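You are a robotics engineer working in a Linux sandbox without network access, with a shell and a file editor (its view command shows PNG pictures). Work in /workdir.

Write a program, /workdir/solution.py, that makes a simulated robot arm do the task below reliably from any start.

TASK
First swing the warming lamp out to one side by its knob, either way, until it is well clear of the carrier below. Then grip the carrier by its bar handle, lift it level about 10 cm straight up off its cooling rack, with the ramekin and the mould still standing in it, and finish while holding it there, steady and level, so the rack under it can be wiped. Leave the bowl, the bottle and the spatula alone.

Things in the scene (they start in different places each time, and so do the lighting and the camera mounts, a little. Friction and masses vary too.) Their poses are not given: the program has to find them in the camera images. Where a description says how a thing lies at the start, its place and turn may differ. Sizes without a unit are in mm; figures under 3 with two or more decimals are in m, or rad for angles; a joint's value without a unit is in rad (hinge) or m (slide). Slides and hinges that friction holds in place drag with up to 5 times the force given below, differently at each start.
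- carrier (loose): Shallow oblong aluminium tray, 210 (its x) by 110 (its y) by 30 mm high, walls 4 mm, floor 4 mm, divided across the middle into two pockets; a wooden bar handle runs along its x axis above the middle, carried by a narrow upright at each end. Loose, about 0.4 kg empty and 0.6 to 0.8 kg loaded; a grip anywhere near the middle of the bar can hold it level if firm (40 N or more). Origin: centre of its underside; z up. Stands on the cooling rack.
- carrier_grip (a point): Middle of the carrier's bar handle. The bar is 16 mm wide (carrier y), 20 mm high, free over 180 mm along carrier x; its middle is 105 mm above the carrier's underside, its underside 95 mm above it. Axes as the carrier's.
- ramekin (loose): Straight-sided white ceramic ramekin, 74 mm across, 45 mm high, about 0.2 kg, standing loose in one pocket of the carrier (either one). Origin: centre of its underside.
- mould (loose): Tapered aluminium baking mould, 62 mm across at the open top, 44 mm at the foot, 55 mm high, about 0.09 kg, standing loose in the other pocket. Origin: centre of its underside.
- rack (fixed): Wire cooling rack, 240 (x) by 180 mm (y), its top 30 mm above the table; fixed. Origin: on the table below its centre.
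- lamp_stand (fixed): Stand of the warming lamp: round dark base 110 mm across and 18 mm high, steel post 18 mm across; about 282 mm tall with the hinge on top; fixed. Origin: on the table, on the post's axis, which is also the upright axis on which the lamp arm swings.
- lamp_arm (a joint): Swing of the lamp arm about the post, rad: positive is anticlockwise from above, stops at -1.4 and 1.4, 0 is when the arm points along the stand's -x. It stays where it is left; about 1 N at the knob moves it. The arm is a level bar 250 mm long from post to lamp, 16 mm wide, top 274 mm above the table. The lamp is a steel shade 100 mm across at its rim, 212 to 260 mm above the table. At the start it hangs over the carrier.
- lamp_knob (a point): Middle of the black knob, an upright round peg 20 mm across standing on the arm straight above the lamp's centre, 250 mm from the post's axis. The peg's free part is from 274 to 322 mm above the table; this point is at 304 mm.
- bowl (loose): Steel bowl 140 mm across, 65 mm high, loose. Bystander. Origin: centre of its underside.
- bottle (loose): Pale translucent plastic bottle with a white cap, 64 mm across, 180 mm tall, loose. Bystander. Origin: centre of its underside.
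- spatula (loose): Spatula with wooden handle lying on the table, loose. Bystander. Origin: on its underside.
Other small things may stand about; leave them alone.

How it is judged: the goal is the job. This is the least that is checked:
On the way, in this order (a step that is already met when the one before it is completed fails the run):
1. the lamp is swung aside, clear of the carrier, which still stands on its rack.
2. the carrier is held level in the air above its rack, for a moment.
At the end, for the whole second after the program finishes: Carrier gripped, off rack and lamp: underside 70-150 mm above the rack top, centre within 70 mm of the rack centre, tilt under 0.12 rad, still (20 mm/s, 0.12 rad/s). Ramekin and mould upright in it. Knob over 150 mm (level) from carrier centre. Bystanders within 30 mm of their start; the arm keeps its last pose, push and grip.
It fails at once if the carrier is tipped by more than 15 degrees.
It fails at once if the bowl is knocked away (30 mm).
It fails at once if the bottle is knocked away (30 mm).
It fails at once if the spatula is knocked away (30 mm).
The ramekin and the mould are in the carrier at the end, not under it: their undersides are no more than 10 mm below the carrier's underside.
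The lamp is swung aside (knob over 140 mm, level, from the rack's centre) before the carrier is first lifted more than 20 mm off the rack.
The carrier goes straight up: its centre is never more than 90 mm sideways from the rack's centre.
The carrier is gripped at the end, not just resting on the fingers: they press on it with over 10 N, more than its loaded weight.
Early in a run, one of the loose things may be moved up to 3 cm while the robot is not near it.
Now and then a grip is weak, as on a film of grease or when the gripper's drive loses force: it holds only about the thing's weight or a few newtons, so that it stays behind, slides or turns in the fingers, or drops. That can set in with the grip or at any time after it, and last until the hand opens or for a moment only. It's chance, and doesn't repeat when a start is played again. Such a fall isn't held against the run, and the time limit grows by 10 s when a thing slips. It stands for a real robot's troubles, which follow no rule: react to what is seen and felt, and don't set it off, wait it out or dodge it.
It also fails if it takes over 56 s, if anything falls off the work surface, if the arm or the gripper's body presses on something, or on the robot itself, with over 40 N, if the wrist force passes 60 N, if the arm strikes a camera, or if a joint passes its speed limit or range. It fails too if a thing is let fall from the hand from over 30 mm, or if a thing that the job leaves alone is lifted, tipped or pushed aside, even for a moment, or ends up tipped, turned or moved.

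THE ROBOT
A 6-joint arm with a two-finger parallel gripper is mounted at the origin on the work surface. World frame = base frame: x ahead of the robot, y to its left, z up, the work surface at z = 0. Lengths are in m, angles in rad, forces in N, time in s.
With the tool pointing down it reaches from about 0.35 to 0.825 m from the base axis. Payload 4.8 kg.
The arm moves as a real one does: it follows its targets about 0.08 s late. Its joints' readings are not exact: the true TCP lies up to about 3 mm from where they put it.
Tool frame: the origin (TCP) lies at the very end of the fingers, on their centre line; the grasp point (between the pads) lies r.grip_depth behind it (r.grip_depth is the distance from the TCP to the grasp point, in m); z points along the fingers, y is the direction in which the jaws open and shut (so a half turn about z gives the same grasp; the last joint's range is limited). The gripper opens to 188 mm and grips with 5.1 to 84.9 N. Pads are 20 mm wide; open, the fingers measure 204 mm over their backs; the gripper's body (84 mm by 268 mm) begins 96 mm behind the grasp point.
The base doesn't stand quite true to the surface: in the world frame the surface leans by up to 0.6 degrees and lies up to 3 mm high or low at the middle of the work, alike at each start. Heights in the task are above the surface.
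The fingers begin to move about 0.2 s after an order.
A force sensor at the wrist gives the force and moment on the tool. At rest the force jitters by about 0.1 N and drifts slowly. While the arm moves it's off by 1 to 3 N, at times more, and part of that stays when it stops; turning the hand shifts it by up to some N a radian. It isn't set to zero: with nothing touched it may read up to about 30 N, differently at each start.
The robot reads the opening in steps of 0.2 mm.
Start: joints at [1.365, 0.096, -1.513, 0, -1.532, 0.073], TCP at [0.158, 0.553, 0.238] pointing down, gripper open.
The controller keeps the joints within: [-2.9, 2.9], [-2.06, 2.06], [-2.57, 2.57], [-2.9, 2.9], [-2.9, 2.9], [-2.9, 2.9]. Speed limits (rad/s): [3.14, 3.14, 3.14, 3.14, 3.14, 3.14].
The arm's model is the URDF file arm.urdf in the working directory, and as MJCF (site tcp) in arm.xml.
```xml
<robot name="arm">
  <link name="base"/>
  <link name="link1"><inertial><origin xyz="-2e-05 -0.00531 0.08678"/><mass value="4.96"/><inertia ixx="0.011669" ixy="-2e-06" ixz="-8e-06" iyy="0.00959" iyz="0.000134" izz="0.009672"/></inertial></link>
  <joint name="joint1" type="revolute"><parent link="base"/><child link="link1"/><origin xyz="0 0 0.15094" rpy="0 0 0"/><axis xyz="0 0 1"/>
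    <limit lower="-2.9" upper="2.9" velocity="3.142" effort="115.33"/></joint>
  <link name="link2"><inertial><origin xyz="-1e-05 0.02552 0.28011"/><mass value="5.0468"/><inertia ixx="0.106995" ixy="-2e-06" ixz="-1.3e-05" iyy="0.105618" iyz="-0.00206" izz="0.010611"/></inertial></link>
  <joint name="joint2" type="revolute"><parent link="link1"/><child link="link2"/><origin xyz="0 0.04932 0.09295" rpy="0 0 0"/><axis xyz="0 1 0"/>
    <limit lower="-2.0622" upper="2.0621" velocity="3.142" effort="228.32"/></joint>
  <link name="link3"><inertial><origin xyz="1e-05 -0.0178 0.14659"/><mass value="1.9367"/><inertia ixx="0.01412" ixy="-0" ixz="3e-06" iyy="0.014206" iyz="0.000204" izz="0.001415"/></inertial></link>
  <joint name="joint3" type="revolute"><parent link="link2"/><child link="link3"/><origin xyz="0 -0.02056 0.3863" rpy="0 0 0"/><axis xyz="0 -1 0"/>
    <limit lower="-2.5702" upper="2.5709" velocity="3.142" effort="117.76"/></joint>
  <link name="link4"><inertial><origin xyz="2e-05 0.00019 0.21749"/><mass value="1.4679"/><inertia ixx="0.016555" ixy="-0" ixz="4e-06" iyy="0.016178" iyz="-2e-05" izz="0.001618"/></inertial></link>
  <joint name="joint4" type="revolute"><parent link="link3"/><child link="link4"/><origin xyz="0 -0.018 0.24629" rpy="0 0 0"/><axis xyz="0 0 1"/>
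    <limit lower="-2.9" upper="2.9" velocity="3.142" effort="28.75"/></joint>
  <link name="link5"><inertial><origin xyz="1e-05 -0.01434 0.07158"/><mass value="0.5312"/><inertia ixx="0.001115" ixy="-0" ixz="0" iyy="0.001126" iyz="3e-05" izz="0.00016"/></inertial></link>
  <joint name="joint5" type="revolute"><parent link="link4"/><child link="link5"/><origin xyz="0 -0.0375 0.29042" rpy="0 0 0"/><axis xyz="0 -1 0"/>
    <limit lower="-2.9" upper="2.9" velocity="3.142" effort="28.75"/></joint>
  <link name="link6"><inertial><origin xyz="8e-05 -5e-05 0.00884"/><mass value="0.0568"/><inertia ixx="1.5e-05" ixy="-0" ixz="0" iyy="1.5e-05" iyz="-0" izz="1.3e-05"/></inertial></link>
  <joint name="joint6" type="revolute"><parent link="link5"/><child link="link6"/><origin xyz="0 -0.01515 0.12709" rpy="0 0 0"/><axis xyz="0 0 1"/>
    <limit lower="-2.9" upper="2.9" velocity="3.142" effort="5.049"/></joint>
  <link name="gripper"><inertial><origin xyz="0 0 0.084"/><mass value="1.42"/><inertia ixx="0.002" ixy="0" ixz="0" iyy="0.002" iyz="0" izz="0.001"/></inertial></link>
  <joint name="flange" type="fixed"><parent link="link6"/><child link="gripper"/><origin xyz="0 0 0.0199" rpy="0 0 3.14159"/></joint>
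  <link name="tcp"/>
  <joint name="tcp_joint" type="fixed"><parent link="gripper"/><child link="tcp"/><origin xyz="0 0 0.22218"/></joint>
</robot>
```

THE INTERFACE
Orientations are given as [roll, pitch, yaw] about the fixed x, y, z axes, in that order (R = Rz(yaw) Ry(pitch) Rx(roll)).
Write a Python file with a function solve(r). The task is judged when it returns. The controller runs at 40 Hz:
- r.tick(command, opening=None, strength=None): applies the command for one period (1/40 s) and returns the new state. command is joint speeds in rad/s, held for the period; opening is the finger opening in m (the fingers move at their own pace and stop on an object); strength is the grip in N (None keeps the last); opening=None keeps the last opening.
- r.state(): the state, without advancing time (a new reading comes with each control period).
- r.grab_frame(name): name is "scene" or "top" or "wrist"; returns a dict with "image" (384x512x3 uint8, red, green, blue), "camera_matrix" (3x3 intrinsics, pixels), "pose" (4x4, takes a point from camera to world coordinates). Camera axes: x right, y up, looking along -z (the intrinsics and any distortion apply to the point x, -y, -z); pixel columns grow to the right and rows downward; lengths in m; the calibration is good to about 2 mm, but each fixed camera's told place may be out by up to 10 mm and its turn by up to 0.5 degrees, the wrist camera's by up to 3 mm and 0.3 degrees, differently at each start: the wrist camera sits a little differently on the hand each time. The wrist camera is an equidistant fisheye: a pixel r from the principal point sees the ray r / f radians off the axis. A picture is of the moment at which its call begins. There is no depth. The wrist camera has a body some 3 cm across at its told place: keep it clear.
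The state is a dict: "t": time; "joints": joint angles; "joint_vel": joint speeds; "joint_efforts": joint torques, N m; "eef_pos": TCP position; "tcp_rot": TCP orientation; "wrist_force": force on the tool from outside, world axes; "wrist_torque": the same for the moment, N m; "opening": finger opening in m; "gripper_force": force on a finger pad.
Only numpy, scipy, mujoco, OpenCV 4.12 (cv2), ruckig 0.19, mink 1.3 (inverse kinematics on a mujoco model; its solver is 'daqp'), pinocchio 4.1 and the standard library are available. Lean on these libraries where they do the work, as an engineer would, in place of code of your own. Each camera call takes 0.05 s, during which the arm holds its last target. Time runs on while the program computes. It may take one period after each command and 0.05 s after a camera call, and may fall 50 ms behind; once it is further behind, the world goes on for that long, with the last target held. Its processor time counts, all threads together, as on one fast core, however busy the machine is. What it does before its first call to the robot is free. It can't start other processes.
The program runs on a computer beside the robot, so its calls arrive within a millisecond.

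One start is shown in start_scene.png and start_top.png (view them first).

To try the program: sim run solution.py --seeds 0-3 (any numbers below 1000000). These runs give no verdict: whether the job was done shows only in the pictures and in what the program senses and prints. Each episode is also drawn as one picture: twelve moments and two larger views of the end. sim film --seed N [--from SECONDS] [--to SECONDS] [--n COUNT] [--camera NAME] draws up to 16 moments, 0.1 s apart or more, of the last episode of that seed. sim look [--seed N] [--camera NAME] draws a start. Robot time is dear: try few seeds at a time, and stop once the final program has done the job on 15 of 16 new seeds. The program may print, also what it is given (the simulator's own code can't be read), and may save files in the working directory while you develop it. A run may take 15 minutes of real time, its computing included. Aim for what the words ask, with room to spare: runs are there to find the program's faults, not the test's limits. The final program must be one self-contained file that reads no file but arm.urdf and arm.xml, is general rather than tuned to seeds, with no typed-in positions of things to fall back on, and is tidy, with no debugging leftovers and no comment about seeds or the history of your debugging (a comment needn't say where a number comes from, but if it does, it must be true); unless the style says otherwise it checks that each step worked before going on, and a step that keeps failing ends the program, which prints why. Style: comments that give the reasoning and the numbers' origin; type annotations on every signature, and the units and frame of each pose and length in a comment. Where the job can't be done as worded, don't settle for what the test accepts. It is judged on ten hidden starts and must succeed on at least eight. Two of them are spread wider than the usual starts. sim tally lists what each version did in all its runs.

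View /workdir/start_scene.png

View /workdir/start_top.png

```bash
cd /workdir; ls -la; cat arm.xml; sim --help; sim run --help; sim look --help; sim film --help; nproc
```

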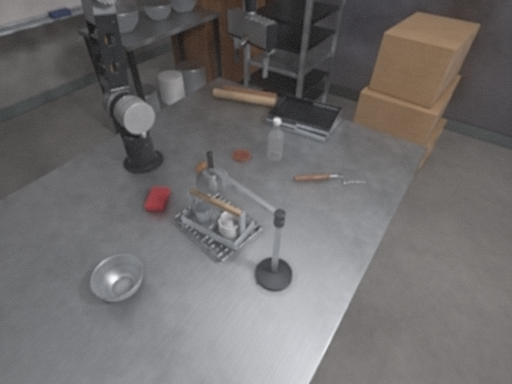

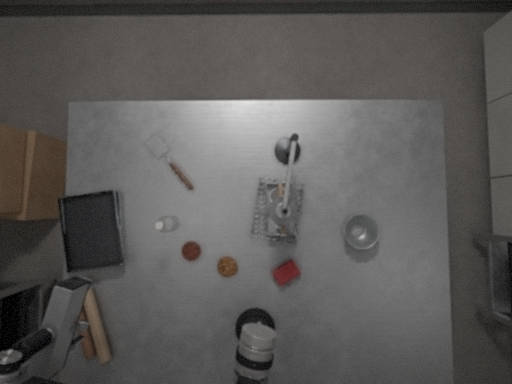

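```text
total 504
drwxr-xr-x  3 agent agent   4096 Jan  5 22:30 .
drwxr-xr-x 23 root  root    4096 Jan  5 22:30 ..
-rw-r--r--  1 agent agent   3037 Jan  1  1970 arm.urdf
-rw-r--r--  1 agent agent   2080 Jan  1  1970 arm.xml
drwxr-xr-x  2 agent agent   4096 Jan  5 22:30 pics
-rw-r--r--  1 agent agent 245134 Jan  1  1970 start_scene.png
-rw-r--r--  1 agent agent 249710 Jan  1  1970 start_top.png
<mujoco model="arm">
  <compiler angle="radian" eulerseq="XYZ"/>
  <worldbody>
    <body name="link1" pos="0 0 0.15094" euler="0 0 0">
      <joint name="joint1" axis="0 0 1" range="-2.9 2.9" armature="0.594"/>
      <inertial pos="-2e-05 -0.00531 0.08678" mass="4.96" fullinertia="0.011669 0.00959 0.009672 -2e-06 -8e-06 0.000134"/>
      <body name="link2" pos="0 0.04932 0.09295" euler="0 0 0">
        <joint name="joint2" axis="0 1 0" range="-2.0622 2.0621" armature="1.31"/>
        <inertial pos="-1e-05 0.02552 0.28011" mass="5.0468" fullinertia="0.106995 0.105618 0.010611 -2e-06 -1.3e-05 -0.00206"/>
        <body name="link3" pos="0 -0.02056 0.3863" euler="0 0 0">
          <joint name="joint3" axis="0 -1 0" range="-2.5702 2.5709" armature="0.486"/>
          <inertial pos="1e-05 -0.0178 0.14659" mass="1.9367" fullinertia="0.01412 0.014206 0.001415 -0 3e-06 0.000204"/>
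          <body name="link4" pos="0 -0.018 0.24629" euler="0 0 0">
            <joint name="joint4" axis="0 0 1" range="-2.9 2.9" armature="0.0469"/>
            <inertial pos="2e-05 0.00019 0.21749" mass="1.4679" fullinertia="0.016555 0.016178 0.001618 -0 4e-06 -2e-05"/>
            <body name="link5" pos="0 -0.0375 0.29042" euler="0 0 0">
              <joint name="joint5" axis="0 -1 0" range="-2.9 2.9" armature="0.0458"/>
              <inertial pos="1e-05 -0.01434 0.07158" mass="0.5312" fullinertia="0.001115 0.001126 0.00016 -0 0 3e-05"/>
              <body name="link6" pos="0 -0.01515 0.12709" euler="0 0 0">
                <joint name="joint6" axis="0 0 1" range="-2.9 2.9" armature="0.00761"/>
                <inertial pos="8e-05 -5e-05 0.00884" mass="0.0568" fullinertia="1.5e-05 1.5e-05 1.3e-05 -0 0 -0"/>
                <body name="gripper" pos="0 0 0.0199" euler="0 0 3.14159">
                  <inertial pos="0 0 0.084" mass="1.42" diaginertia="0.002 0.002 0.001"/>
                  <site name="tcp" pos="0 0 0.22218"/>
                </body>
              </body>
            </body>
          </body>
        </body>
      </body>
    </body>
  </worldbody>
</mujoco>usage: sim [-h] {run,look,film,tally} ...

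positional arguments:
  {run,look,film,tally}

options:
  -h, --help            show this help message and exit
usage: sim run [-h] [--seeds SEEDS] [--film] program

positional arguments:
  program

options:
  -h, --help     show this help message and exit
  --seeds SEEDS
  --film
usage: sim look [-h] [--seed SEED] [--camera CAMERA]

options:
  -h, --help       show this help message and exit
  --seed SEED
  --camera CAMERA
usage: sim film [-h] [--seed SEED] [--from START] [--to STOP] [--n N]
                [--camera CAMERA]

options:
  -h, --help       show this help message and exit
  --seed SEED
  --from START
  --to STOP
  --n N
  --camera CAMERA
4
```

```bash
cd /workdir; for s in 0 1 2 3 4 5 6 7; do sim look --seed $s; done; sim look --seed 0 --camera wrist; ls pics; sim tally
```

```text
picture: /workdir/pics/look_1.png
picture: /workdir/pics/look_2.png
picture: /workdir/pics/look_3.png
picture: /workdir/pics/look_4.png
picture: /workdir/pics/look_5.png
picture: /workdir/pics/look_6.png
picture: /workdir/pics/look_7.png
picture: /workdir/pics/look_8.png
picture: /workdir/pics/look_9.png
look_1.png
look_2.png
look_3.png
look_4.png
look_5.png
look_6.png
look_7.png
look_8.png
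look_9.png
no runs yet
```

```bash
cd /workdir; python -c "
import cv2,numpy as np
I=[cv2.imread(f'pics/look_{i}.png') for i in range(1,10)]
print([i.shape for i in I])
"
```

View /workdir/pics/look_1.png

View /workdir/pics/look_9.png

```text
[(384, 512, 3), (384, 512, 3), (384, 512, 3), (384, 512, 3), (384, 512, 3), (384, 512, 3), (384, 512, 3), (384, 512, 3), (384, 512, 3)]
```

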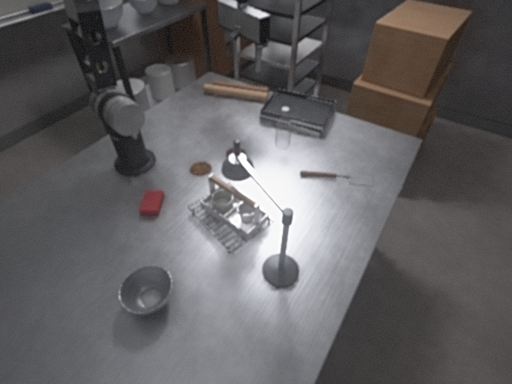

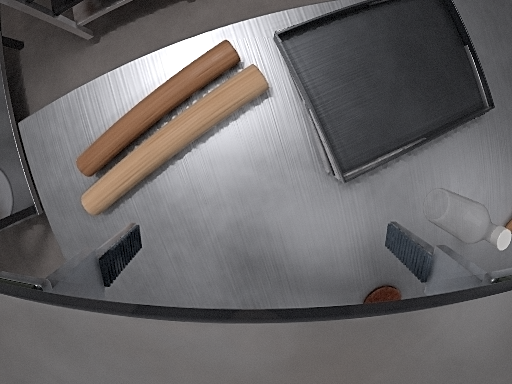

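```bash
cd /workdir; for s in 0 1 2 3 4 5 6 7 8 9 10 11; do sim look --seed $s --camera top; done >/dev/null; python -c "
import cv2,numpy as np
I=[cv2.imread(f'pics/look_{i}.png') for i in range(1,10)]
cv2.imwrite('m1.png',np.vstack([np.hstack(I[i:i+3]) for i in (0,3,6)]))
I=[cv2.resize(cv2.imread(f'pics/look_{i}.png')[80:340,110:410],None,fx=1.6,fy=1.6,interpolation=cv2.INTER_CUBIC) for i in range(10,22)]
cv2.imwrite('m2.png',np.vstack([np.hstack(I[i:i+4]) for i in (0,4,8)]))
"
```

View /workdir/m1.png

View /workdir/m2.png

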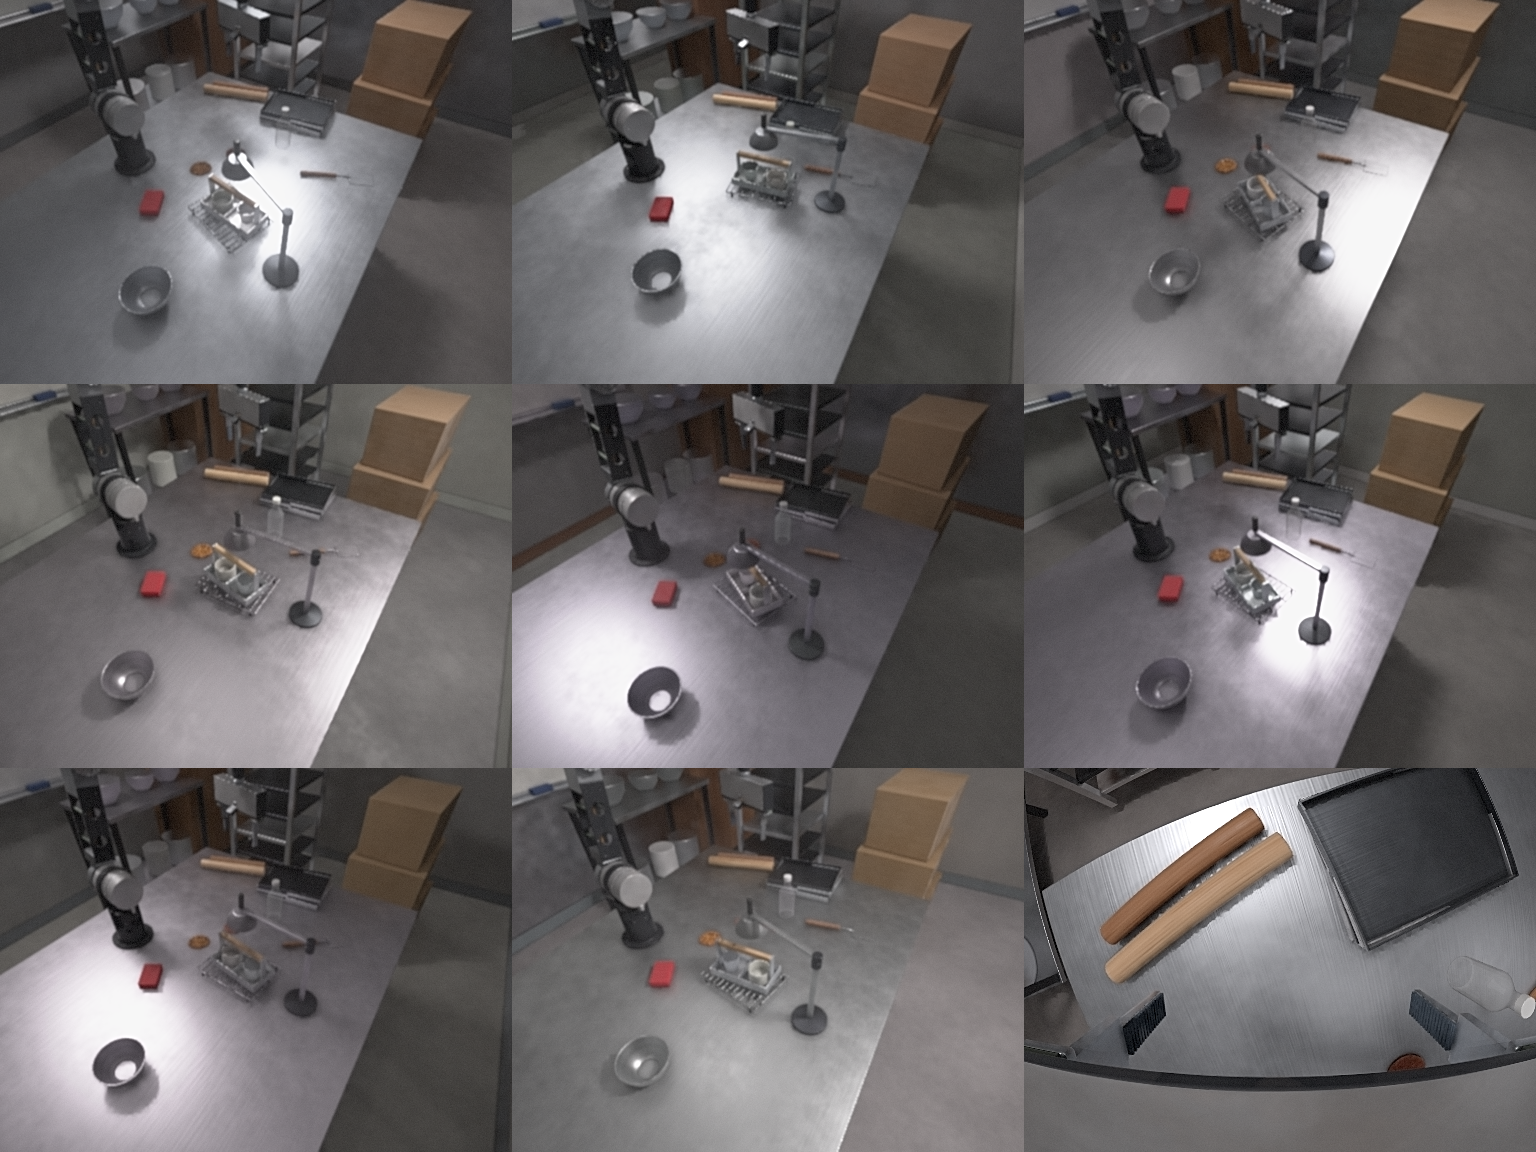

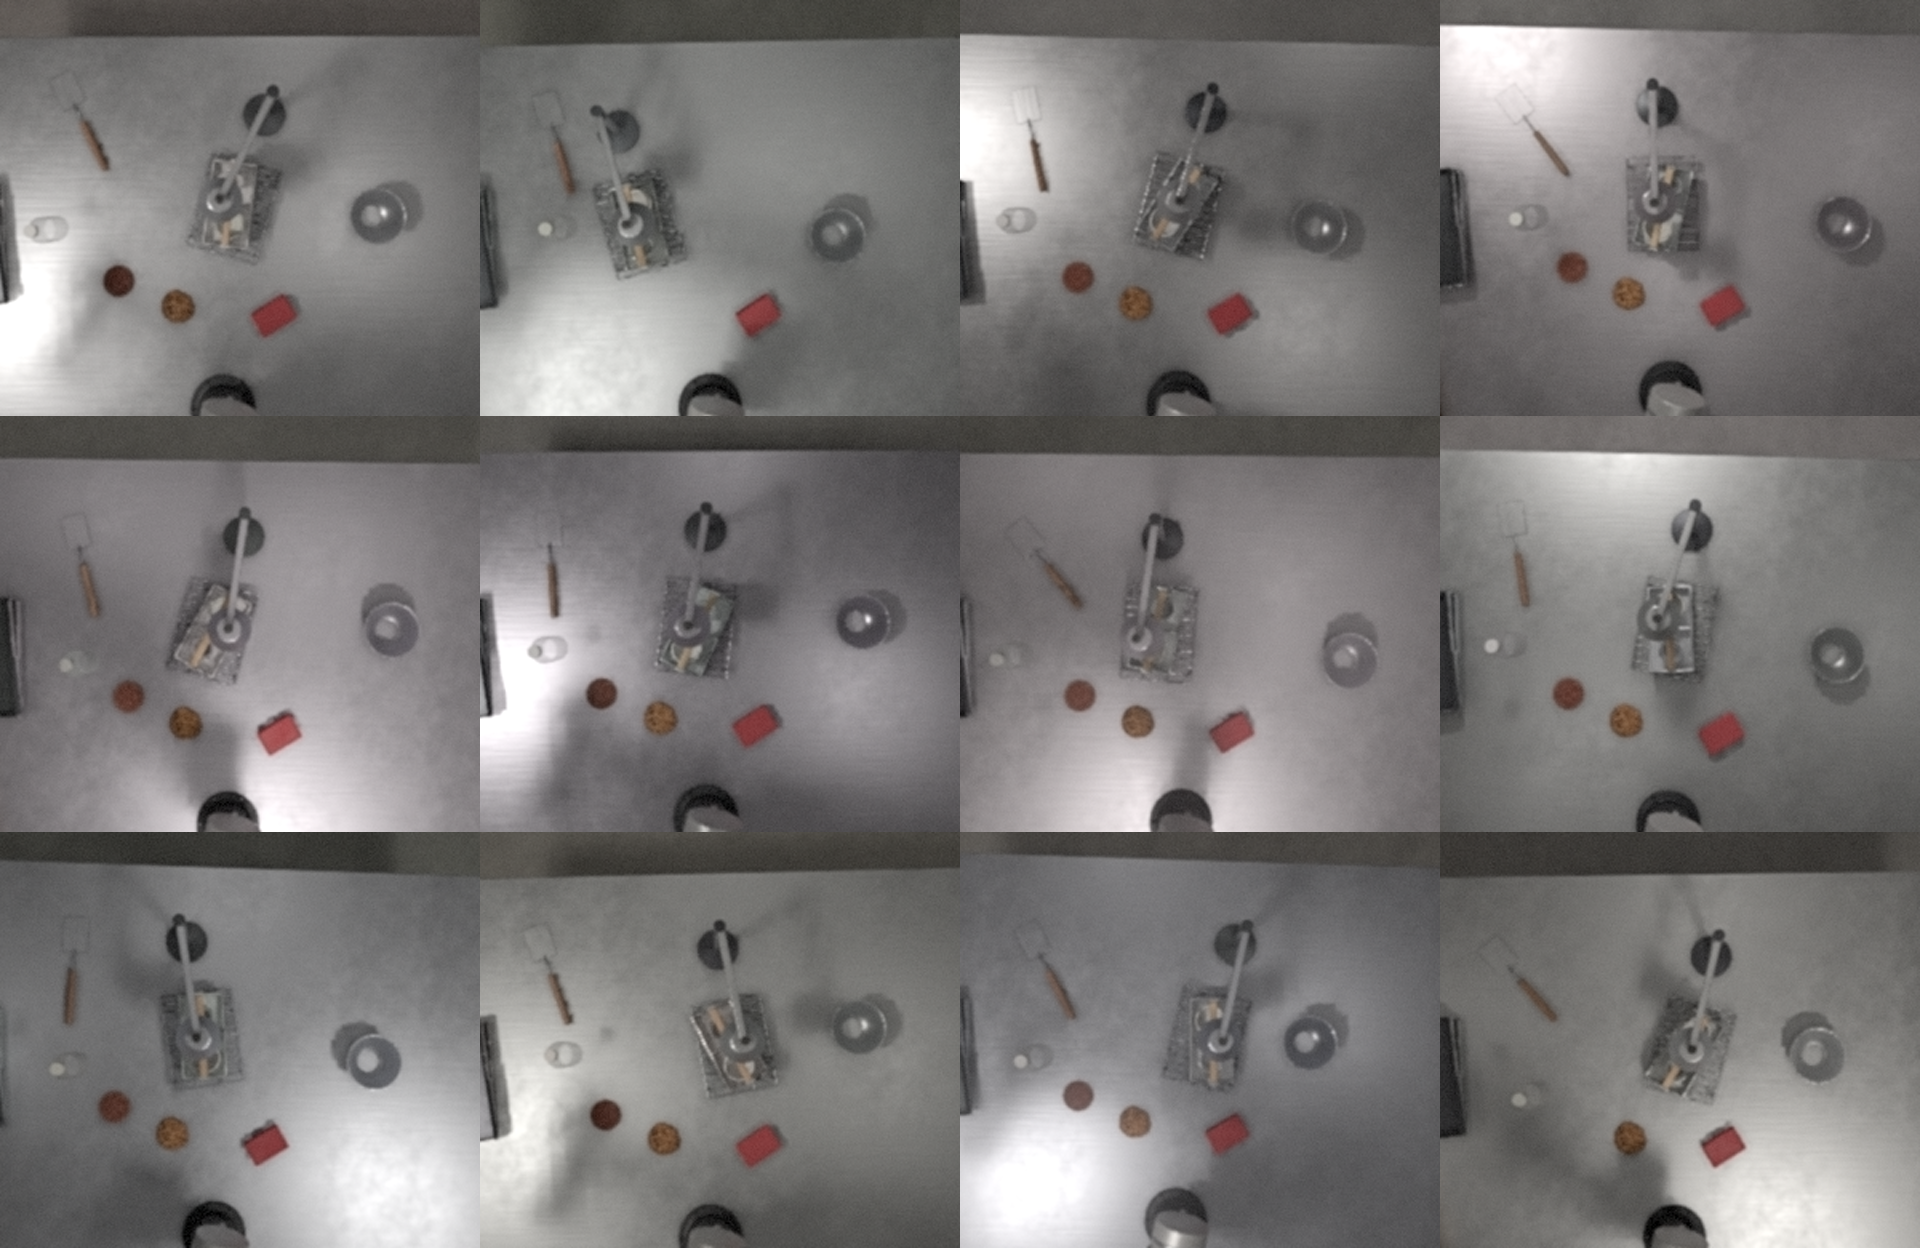

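```bash
cd /workdir; mkdir -p data; cat > probe.py <<'E'
import numpy as np, pickle
def solve(r):
    np.set_printoptions(precision=4,suppress=True)
    print(r.state(), r.grip_depth, [a for a in dir(r) if a[0]!='_'])
    F={}
    for n in ('scene','top','wrist'):
        f=r.grab_frame(n); F[n]=f
        print(n,{k:v for k,v in f.items() if k!='image'})
    pickle.dump((r.state(),F),open('data/probe.pkl','wb'))
E
time sim run probe.py --seeds 0
```

```text
seed 0: ran (1.45 s)
  peaks (forces smoothed over 0.04 s; joint_speed as a share of its limit): {'wrist_N': 0.1, 'joint_speed': 0.0}
  printed:
    {'t': 0.0, 'joints': array([ 1.3613,  0.0965, -1.5132,  0.0046, -1.5287,  0.073 ]), 'joint_vel': array([ 0.0021, -0.0012, -0.0016, -0.    , -0.0017, -0.0003]), 'joint_efforts': array([  0.2579, -34.4246,  25.8357,  -1.2418,  -0.2314,   0.0246]), 'eef_pos': array([0.1589, 0.5538, 0.2381]), 'tcp_rot': array([-3.1368, -0.0029,  1.288 ]), 'wrist_force': array([  8.0968,  15.7893, -26.4615]), 'wrist_torque': array([ 0.392 , -0.4963, -0.1757]), 'gripper_force': 0.0, 'opening': 0.18823800000000002} 0.0115 ['IKError', 'grab_frame', 'grip_depth', 'state', 'tick']
    scene {'camera_matrix': array([[316.3201,   0.    , 252.65  ],
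           [  0.    , 316.3201, 187.9874],
           [  0.    ,   0.    ,   1.    ]]), 'pose': array([[ 0.8432, -0.3887,  0.3713,  0.9196],
           [ 0.5375,  0.6027, -0.5898, -0.5638],
           [ 0.0054,  0.6969,  0.7171,  0.8665],
           [ 0.    ,  0.    ,  0.    ,  1.    ]])}
    top {'camera_matrix': array([[320.3572,   0.    , 254.174 ],
           [  0.    , 320.3572, 186.2546],
           [  0.    ,   0.    ,   1.    ]]), 'pose': array([[-0.0102,  0.9966, -0.0818,  0.4903],
           [-0.9999, -0.0097,  0.0069, -0.0119],
           [ 0.0061,  0.0819,  0.9966,  1.329 ],
           [ 0.    ,  0.    ,  0.    ,  1.    ]])}
    wrist {'camera_matrix': array([[297.3186,   0.    , 252.9168],
           [  0.    , 297.3186, 197.6624],
           [  0.    ,   0.    ,   1.    ]]), 'pose': array([[ 0.9604,  0.2695,  0.0707,  0.1735],
           [-0.2786,  0.9332,  0.2272,  0.6305],
           [-0.0047, -0.2379,  0.9713,  0.4401],
           [ 0.    ,  0.    ,  0.    ,  1.    ]])}
1 run

real	0m1.892s
user	0m0.020s
sys	0m0.008s
```

```bash
cd /workdir; cat > probe.py <<'E'
import numpy as np, pickle, mujoco, glob
from scipy.spatial.transform import Rotation as Ro
m=mujoco.MjModel.from_xml_path('arm.xml'); d=mujoco.MjData(m)
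def ik(q,p):
    q=q.copy(); R=Ro.from_euler('xyz',[np.pi,0,p[3]]).as_matrix(); J=np.zeros((6,6))
    for _ in range(3):
        d.qpos[:]=q; mujoco.mj_kinematics(m,d); mujoco.mj_comPos(m,d); mujoco.mj_jacSite(m,d,J[:3],J[3:],0)
        e=np.r_[p[:3]-d.site_xpos[0],Ro.from_matrix(R@d.site_xmat[0].reshape(3,3).T).as_rotvec()]
        q+=np.linalg.solve(J.T@J+1e-6*np.eye(6),J.T@e)
    return q
def solve(r):
    np.set_printoptions(precision=4,suppress=True)
    F={n:r.grab_frame(n) for n in ('scene','top','wrist')}
    s=r.state(); q=s['joints'].copy(); p=np.r_[s['eef_pos'],s['tcp_rot'][2]]
    W=[]
    for g,T,o in (([.2,.52,.38,1.2],.8,.07),([.56,-.03,.38,0],2,.07),([.43,-.03,.37,0],.8,.07)):
        g=np.array(g); n=int(T*40)
        for i in range(1,n+1):
            u=i/n; u=u**3*(10-15*u+6*u*u); q2=ik(q,p+(g-p)*u); r.tick((q2-q)*40,o); q=q2
        p=g
        for i in range(12): s=r.tick(np.zeros(6))
        print(s['eef_pos']-g[:3],s['tcp_rot'],s['wrist_force'],s['wrist_torque'])
        W.append((s,r.grab_frame('wrist')))
    import hashlib
    k=hashlib.md5(F['top']['pose'].tobytes()).hexdigest()[:6]; print('key',k)
    pickle.dump((F,W),open(f'data/p_{k}.pkl','wb'))
E
sim run probe.py --seeds 0-5 | tee log0; i=0; for k in $(grep key log0 | awk '{print $2}'); do mv data/p_$k.pkl data/s$i.pkl; i=$((i+1)); done
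python -c "
import cv2,numpy as np,pickle
I=[]
for i in range(6):
    F,W=pickle.load(open(f'data/s{i}.pkl','rb')); I+=[W[1][1]['image'],W[2][1]['image']]
cv2.imwrite('m1.png',np.vstack([np.hstack(I[i:i+4]) for i in (0,4,8)])[...,::-1])"
```

View /workdir/m1.png

```text
seed 0: ran (6.1 s)
  peaks (forces smoothed over 0.04 s; joint_speed as a share of its limit): {'wrist_N': 3.37, 'joint_speed': 0.43}
  printed:
    [-0.0015 -0.0023  0.001 ] [3.1371 0.0054 1.2035] [  8.0274  15.8855 -26.6116] [ 0.4053 -0.469  -0.1648]
    [-0.0012 -0.0007  0.0005] [3.1359 0.0026 0.0014] [  8.3236  15.154  -26.7136] [ 0.2668 -0.2196 -0.0357]
    [-0.0004 -0.0004  0.0002] [3.1369 0.0026 0.0021] [  8.5852  14.3797 -25.9955] [ 0.2713 -0.2235 -0.036 ]
    key 14af76
seed 1: ran (6.1 s)
  peaks (forces smoothed over 0.04 s; joint_speed as a share of its limit): {'wrist_N': 3.37, 'joint_speed': 0.43}
  printed:
    [-0.0015 -0.0023  0.001 ] [3.1371 0.0054 1.2035] [  2.4422 -14.8828  -6.5417] [-0.1482  0.0741 -0.1899]
    [-0.0012 -0.0007  0.0005] [3.1359 0.0026 0.0014] [  1.5532 -14.655   -7.2623] [-0.0463  0.1068 -0.2246]
    [-0.0004 -0.0004  0.0002] [3.1369 0.0026 0.0021] [  1.8796 -14.513   -6.574 ] [-0.037   0.1038 -0.2261]
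    key 272937
seed 2: ran (6.1 s)
  peaks (forces smoothed over 0.04 s; joint_speed as a share of its limit): {'wrist_N': 3.36, 'joint_speed': 0.43}
  printed:
    [-0.0015 -0.0022  0.001 ] [3.1371 0.0054 1.2035] [ -0.8468  -5.8774 -22.5723] [ 0.2183  0.3128 -0.0841]
    [-0.0012 -0.0007  0.0005] [3.1359 0.0026 0.0014] [ -0.9225  -6.0883 -22.3728] [ 0.3924 -0.0341  0.0016]
    [-0.0004 -0.0004  0.0002] [3.1369 0.0026 0.0021] [ -0.633   -5.9997 -22.5315] [ 0.3942 -0.0375  0.003 ]
    key b73c54
seed 3: ran (6.1 s)
  peaks (forces smoothed over 0.04 s; joint_speed as a share of its limit): {'wrist_N': 3.36, 'joint_speed': 0.43}
  printed:
    [-0.0015 -0.0023  0.001 ] [3.1371 0.0054 1.2035] [ 7.2875 -0.2026  0.4094] [ 0.0166 -0.0822 -0.0518]
    [-0.0012 -0.0007  0.0005] [3.1359 0.0026 0.0014] [ 6.847  -0.4447  0.2372] [-0.0016 -0.0925  0.0126]
    [-0.0004 -0.0004  0.0002] [3.1369 0.0026 0.0021] [ 7.4682 -0.3399  0.3455] [ 0.0008 -0.0902  0.0084]
    key 85097e
seed 4: ran (6.1 s)
  peaks (forces smoothed over 0.04 s; joint_speed as a share of its limit): {'wrist_N': 3.36, 'joint_speed': 0.43}
  printed:
    [-0.0015 -0.0023  0.001 ] [3.1371 0.0054 1.2035] [-18.187   -1.227   -5.4797] [ 0.0396  0.5783 -0.2064]
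    [-0.0012 -0.0007  0.0005] [3.1359 0.0026 0.0014] [-17.687   -0.5809  -5.5376] [ 0.0196  0.4959 -0.1112]
    [-0.0004 -0.0004  0.0002] [3.1369 0.0026 0.0021] [-17.6614  -0.9965  -5.2607] [ 0.0134  0.5079 -0.1145]
    key d87123
seed 5: ran (6.1 s)
  peaks (forces smoothed over 0.04 s; joint_speed as a share of its limit): {'wrist_N': 3.36, 'joint_speed': 0.43}
  printed:
    [-0.0015 -0.0023  0.001 ] [3.1371 0.0054 1.2035] [  3.3517 -18.8685  -3.2742] [-1.1046 -0.3624  0.7819]
    [-0.0012 -0.0007  0.0005] [3.1359 0.0026 0.0014] [  3.7158 -18.7849  -3.8805] [-1.2826 -0.3324  0.2989]
    [-0.0004 -0.0004  0.0002] [3.1369 0.0026 0.0021] [  4.1995 -18.2291  -3.4645] [-1.2802 -0.3528  0.2976]
    key 640ad3
seed 0 drawn, picture: /workdir/pics/film_7_0.png
seed 1 drawn, picture: /workdir/pics/film_7_1.png
seed 2 drawn, picture: /workdir/pics/film_7_2.png
seed 3 drawn, picture: /workdir/pics/film_7_3.png
seed 4 drawn, picture: /workdir/pics/film_7_4.png
seed 5 drawn, picture: /workdir/pics/film_7_5.png
6 run
```

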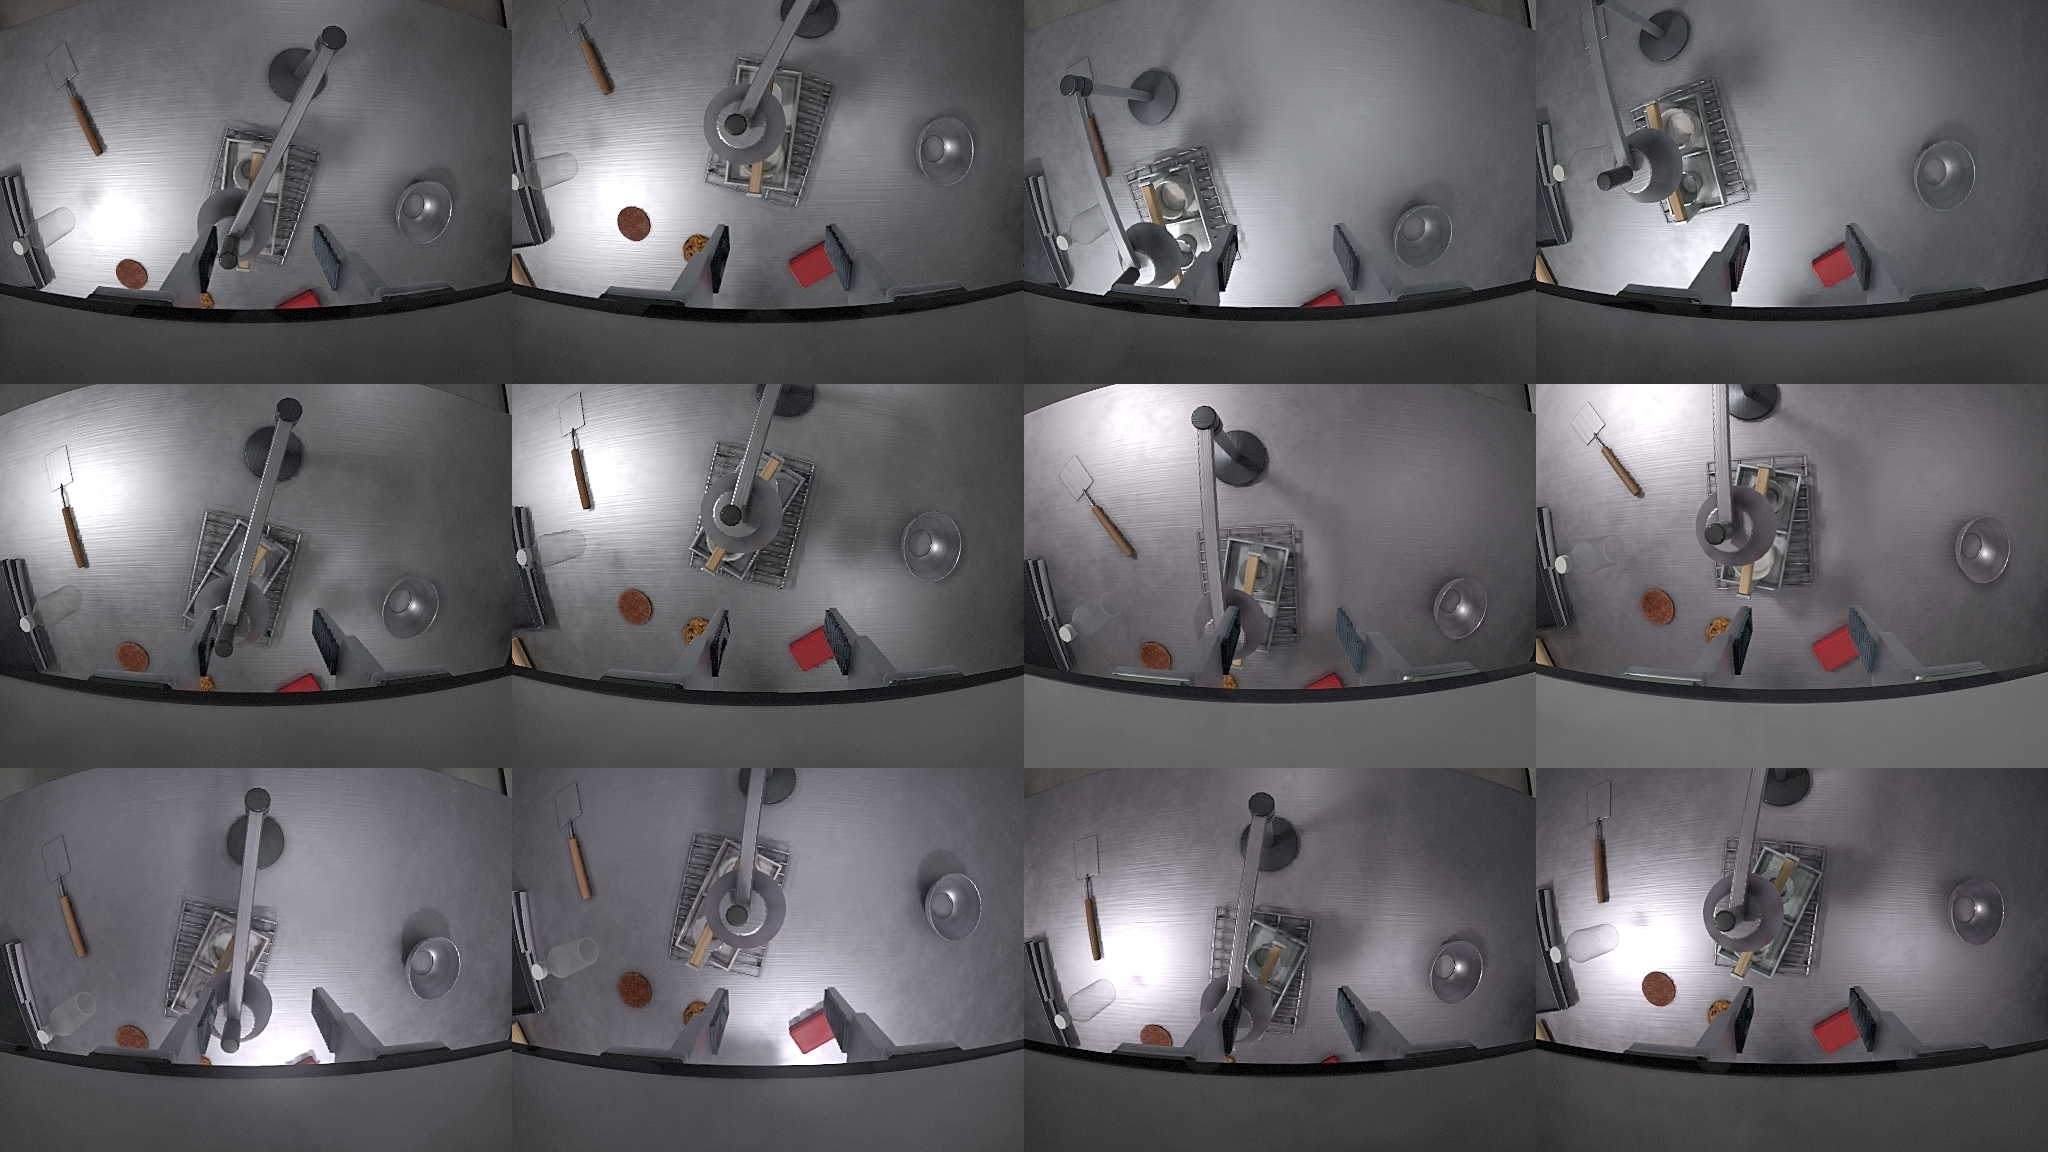

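```bash
cd /workdir; cat > vis.py <<'E'
import numpy as np, cv2
from dataclasses import dataclass
class View:
    def __init__(s,f,fish):
        s.rgb=f['image']; s.K=f['camera_matrix']; s.pose=f['pose']; s.fish=fish; s.eye=s.pose[:3,3]
        s.tone=np.log(cv2.cvtColor(s.rgb,cv2.COLOR_RGB2GRAY).astype(np.float32)+8)
    def project(s,P):
        c=(P-s.eye)@s.pose[:3,:3]*[1,-1,-1]
        if s.fish:
            r=np.hypot(c[...,0],c[...,1])+1e-9; k=np.arctan2(r,c[...,2])/r
        else: k=1/np.maximum(c[...,2],1e-3)
        return (c[...,:2]*k[...,None]*np.diag(s.K)[:2]+s.K[:2,2]).astype(np.float32)
    def sample(s,img,xy,z):
        P=np.dstack([xy,np.full(xy.shape[:2],z)])
        return cv2.remap(img,s.project(P),None,cv2.INTER_LINEAR,borderMode=cv2.BORDER_REPLICATE)
def grid(c,half,step):
    a=[np.arange(-round(h/step),round(h/step)+1)*step for h in half]
    return np.dstack(np.meshgrid(*a,indexing='ij'))+c
def shift(im,d):
    return cv2.warpAffine(im,np.array([[1,0,-d[1]],[0,1,-d[0]]]),im.shape[::-1],borderMode=cv2.BORDER_REPLICATE)
def peg(v,xy,step,R,lo,hi,edge):
    L=[cv2.GaussianBlur(v.sample(v.tone,xy,z),(0,0),max(.5,.4*edge/step)) for z in (lo,hi)]
    S=0;N=16
    for a in np.arange(N)*2*np.pi/N:
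        u=np.array([np.cos(a),np.sin(a)])
        c=[shift(l,u*(R+edge)/step)-shift(l,u*(R-edge)/step) for l in L]
        S=S+np.tanh(np.where((xy-v.eye[:2])@u>0,c[1],c[0])/.25)
    return S/N
E
cat > t1.py <<'E'
from vis import *
import pickle,time
np.set_printoptions(precision=4,suppress=True)
rows=[];crops=[]
for i in range(6):
    F,W=pickle.load(open(f'data/s{i}.pkl','rb'))
    top,sc=View(F['top'],0),View(F['scene'],0); w1,w2=View(W[1][1],1),View(W[2][1],1)
    t=time.time();st=.004
    xy=grid([.62,0],(.4,.5),st)
    M=[[peg(v,xy,st,*p) for v in (top,sc)] for p in ((.055,0,.018,.008),(.015,.25,.282,.006),(.01,.274,.322,.006))]
    K=cv2.getStructuringElement(cv2.MORPH_ELLIPSE,(13,13))
    C=[a+cv2.dilate(b,K) for a,b in M]
    P=C[0]+cv2.dilate(C[1],np.ones((3,3)))
    p=xy.reshape(-1,2)[P.argmax()]
    Kn=np.where(abs(np.linalg.norm(xy-p,axis=2)-.25)<.012,C[2],-9); k=xy.reshape(-1,2)[Kn.argmax()]
    print(i,time.time()-t,p,P.max(),P[np.linalg.norm(xy-p,axis=2)>.04].max(),k,Kn.max(),Kn[np.linalg.norm(xy-k,axis=2)>.03].max())
    rows.append(np.hstack([np.clip(m,0,1)*255 for mm in M for m in mm]))
    g=grid(p,(.04,.04),.0005)
    for R in (.013,.014,.015,.016):
        s=peg(w1,g,.0005,R,.25,.282,.0015); p2=g.reshape(-1,2)[s.argmax()];print('  hinge',R,p2,s.max())
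    crops.append(w1.sample(w1.rgb,grid(p2,(.04,.04),.00025),.282))
    g2=grid(p,(.1,.1),.001);s=peg(w1,g2,.001,.055,0,.018,.003);print('  base',g2.reshape(-1,2)[s.argmax()],s.max())
    g=grid(k,(.04,.04),.0005)
    for w in (w1,w2):
        s=peg(w,g,.0005,.01,.274,.322,.0015); k2=g.reshape(-1,2)[s.argmax()];print('  knob',k2,s.max(),np.linalg.norm(k2-p2))
        crops.append(w.sample(w.rgb,grid(k2,(.04,.04),.00025),.322))
cv2.imwrite('m1.png',np.vstack(rows))
cv2.imwrite('m2.png',np.hstack([np.vstack(crops[i:i+3]) for i in range(0,18,3)])[...,::-1])
E
python t1.py
```

View /workdir/m2.png

```text
0 0.1276097297668457 [ 0.744 -0.108] 3.296864 2.6613526 [0.516 0.008] 1.7672472 1.1712803
  hinge 0.013 [ 0.733 -0.106] 0.66565776
  hinge 0.014 [ 0.7335 -0.1055] 0.7118223
  hinge 0.015 [ 0.733 -0.106] 0.6770061
  hinge 0.016 [ 0.7315 -0.106 ] 0.49643943
  base [ 0.736 -0.107] 0.782683
  knob [0.509 0.001] 0.9454659 0.24689117035649535
  knob [0.509 0.004] 0.800665 0.2482060635842727
1 0.11693310737609863 [0.696 0.244] 3.020326 2.4622786 [0.456 0.172] 1.5554495 1.2214552
  hinge 0.013 [0.7    0.2275] 0.7148153
  hinge 0.014 [0.7005 0.224 ] 0.9263322
  hinge 0.015 [0.7005 0.2245] 0.8583654
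  hinge 0.016 [0.698 0.224] 0.74005485
  base [0.703 0.226] 0.8104276
  knob [0.4445 0.132 ] 0.656023 0.26967804879151736
  knob [0.462  0.1605] 0.90177023 0.2443936373967211
2 0.12033772468566895 [ 0.76  -0.056] 3.3372626 2.7634685 [0.516 0.012] 1.7316968 1.1610659
  hinge 0.013 [ 0.7425 -0.06  ] 0.7492834
  hinge 0.014 [ 0.7425 -0.06  ] 0.7552632
  hinge 0.015 [ 0.743  -0.0595] 0.5574304
  hinge 0.016 [ 0.7555 -0.0645] 0.466995
  base [ 0.743 -0.063] 0.73112833
  knob [0.5045 0.005 ] 0.73362464 0.2604443318638361
  knob [0.5035 0.01  ] 0.73826325 0.26278175355225863
3 0.1155250072479248 [0.748 0.048] 3.4945714 2.4948752 [0.488 0.036] 1.6547886 1.3600914
  hinge 0.013 [0.736 0.052] 0.7752319
  hinge 0.014 [0.7365 0.0525] 0.81325185
  hinge 0.015 [0.736  0.0525] 0.8050136
  hinge 0.016 [0.735  0.0525] 0.5679534
  base [0.738 0.049] 0.8730518
  knob [0.485  0.0335] 0.7036503 0.2507209604321107
  knob [0.4875 0.0415] 0.74009067 0.24774432385021458
4 0.11324405670166016 [ 0.736 -0.032] 3.0968022 2.3355622 [0.484 0.004] 1.7058295 1.3090408
  hinge 0.013 [ 0.7355 -0.0265] 0.6557797
  hinge 0.014 [ 0.736 -0.026] 0.5885204
  hinge 0.015 [ 0.745 -0.028] 0.438895
  hinge 0.016 [ 0.746  -0.0275] 0.43440038
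  base [ 0.735 -0.028] 0.7090381
  knob [0.491 0.   ] 0.89204854 0.2564785566085399
  knob [0.491 0.001] 0.649143 0.25658770430400596
5 0.11253118515014648 [ 0.736 -0.008] 3.333036 2.378727 [0.484 0.036] 1.8333558 1.3708072
  hinge 0.013 [ 0.732  -0.0075] 0.76966935
  hinge 0.014 [ 0.731  -0.0065] 0.7168224
  hinge 0.015 [ 0.7035 -0.0225] 0.5893592
  hinge 0.016 [ 0.702  -0.0225] 0.53815854
  base [ 0.731 -0.01 ] 0.763018
  knob [0.5015 0.027 ] 0.79154426 0.2065199748208391
  knob [0.4815 0.041 ] 0.7710841 0.2294613257174289
[ WARN:0@1.394] global loadsave.cpp:1063 imwrite_ Unsupported depth image for selected encoder is fallbacked to CV_8U.
```

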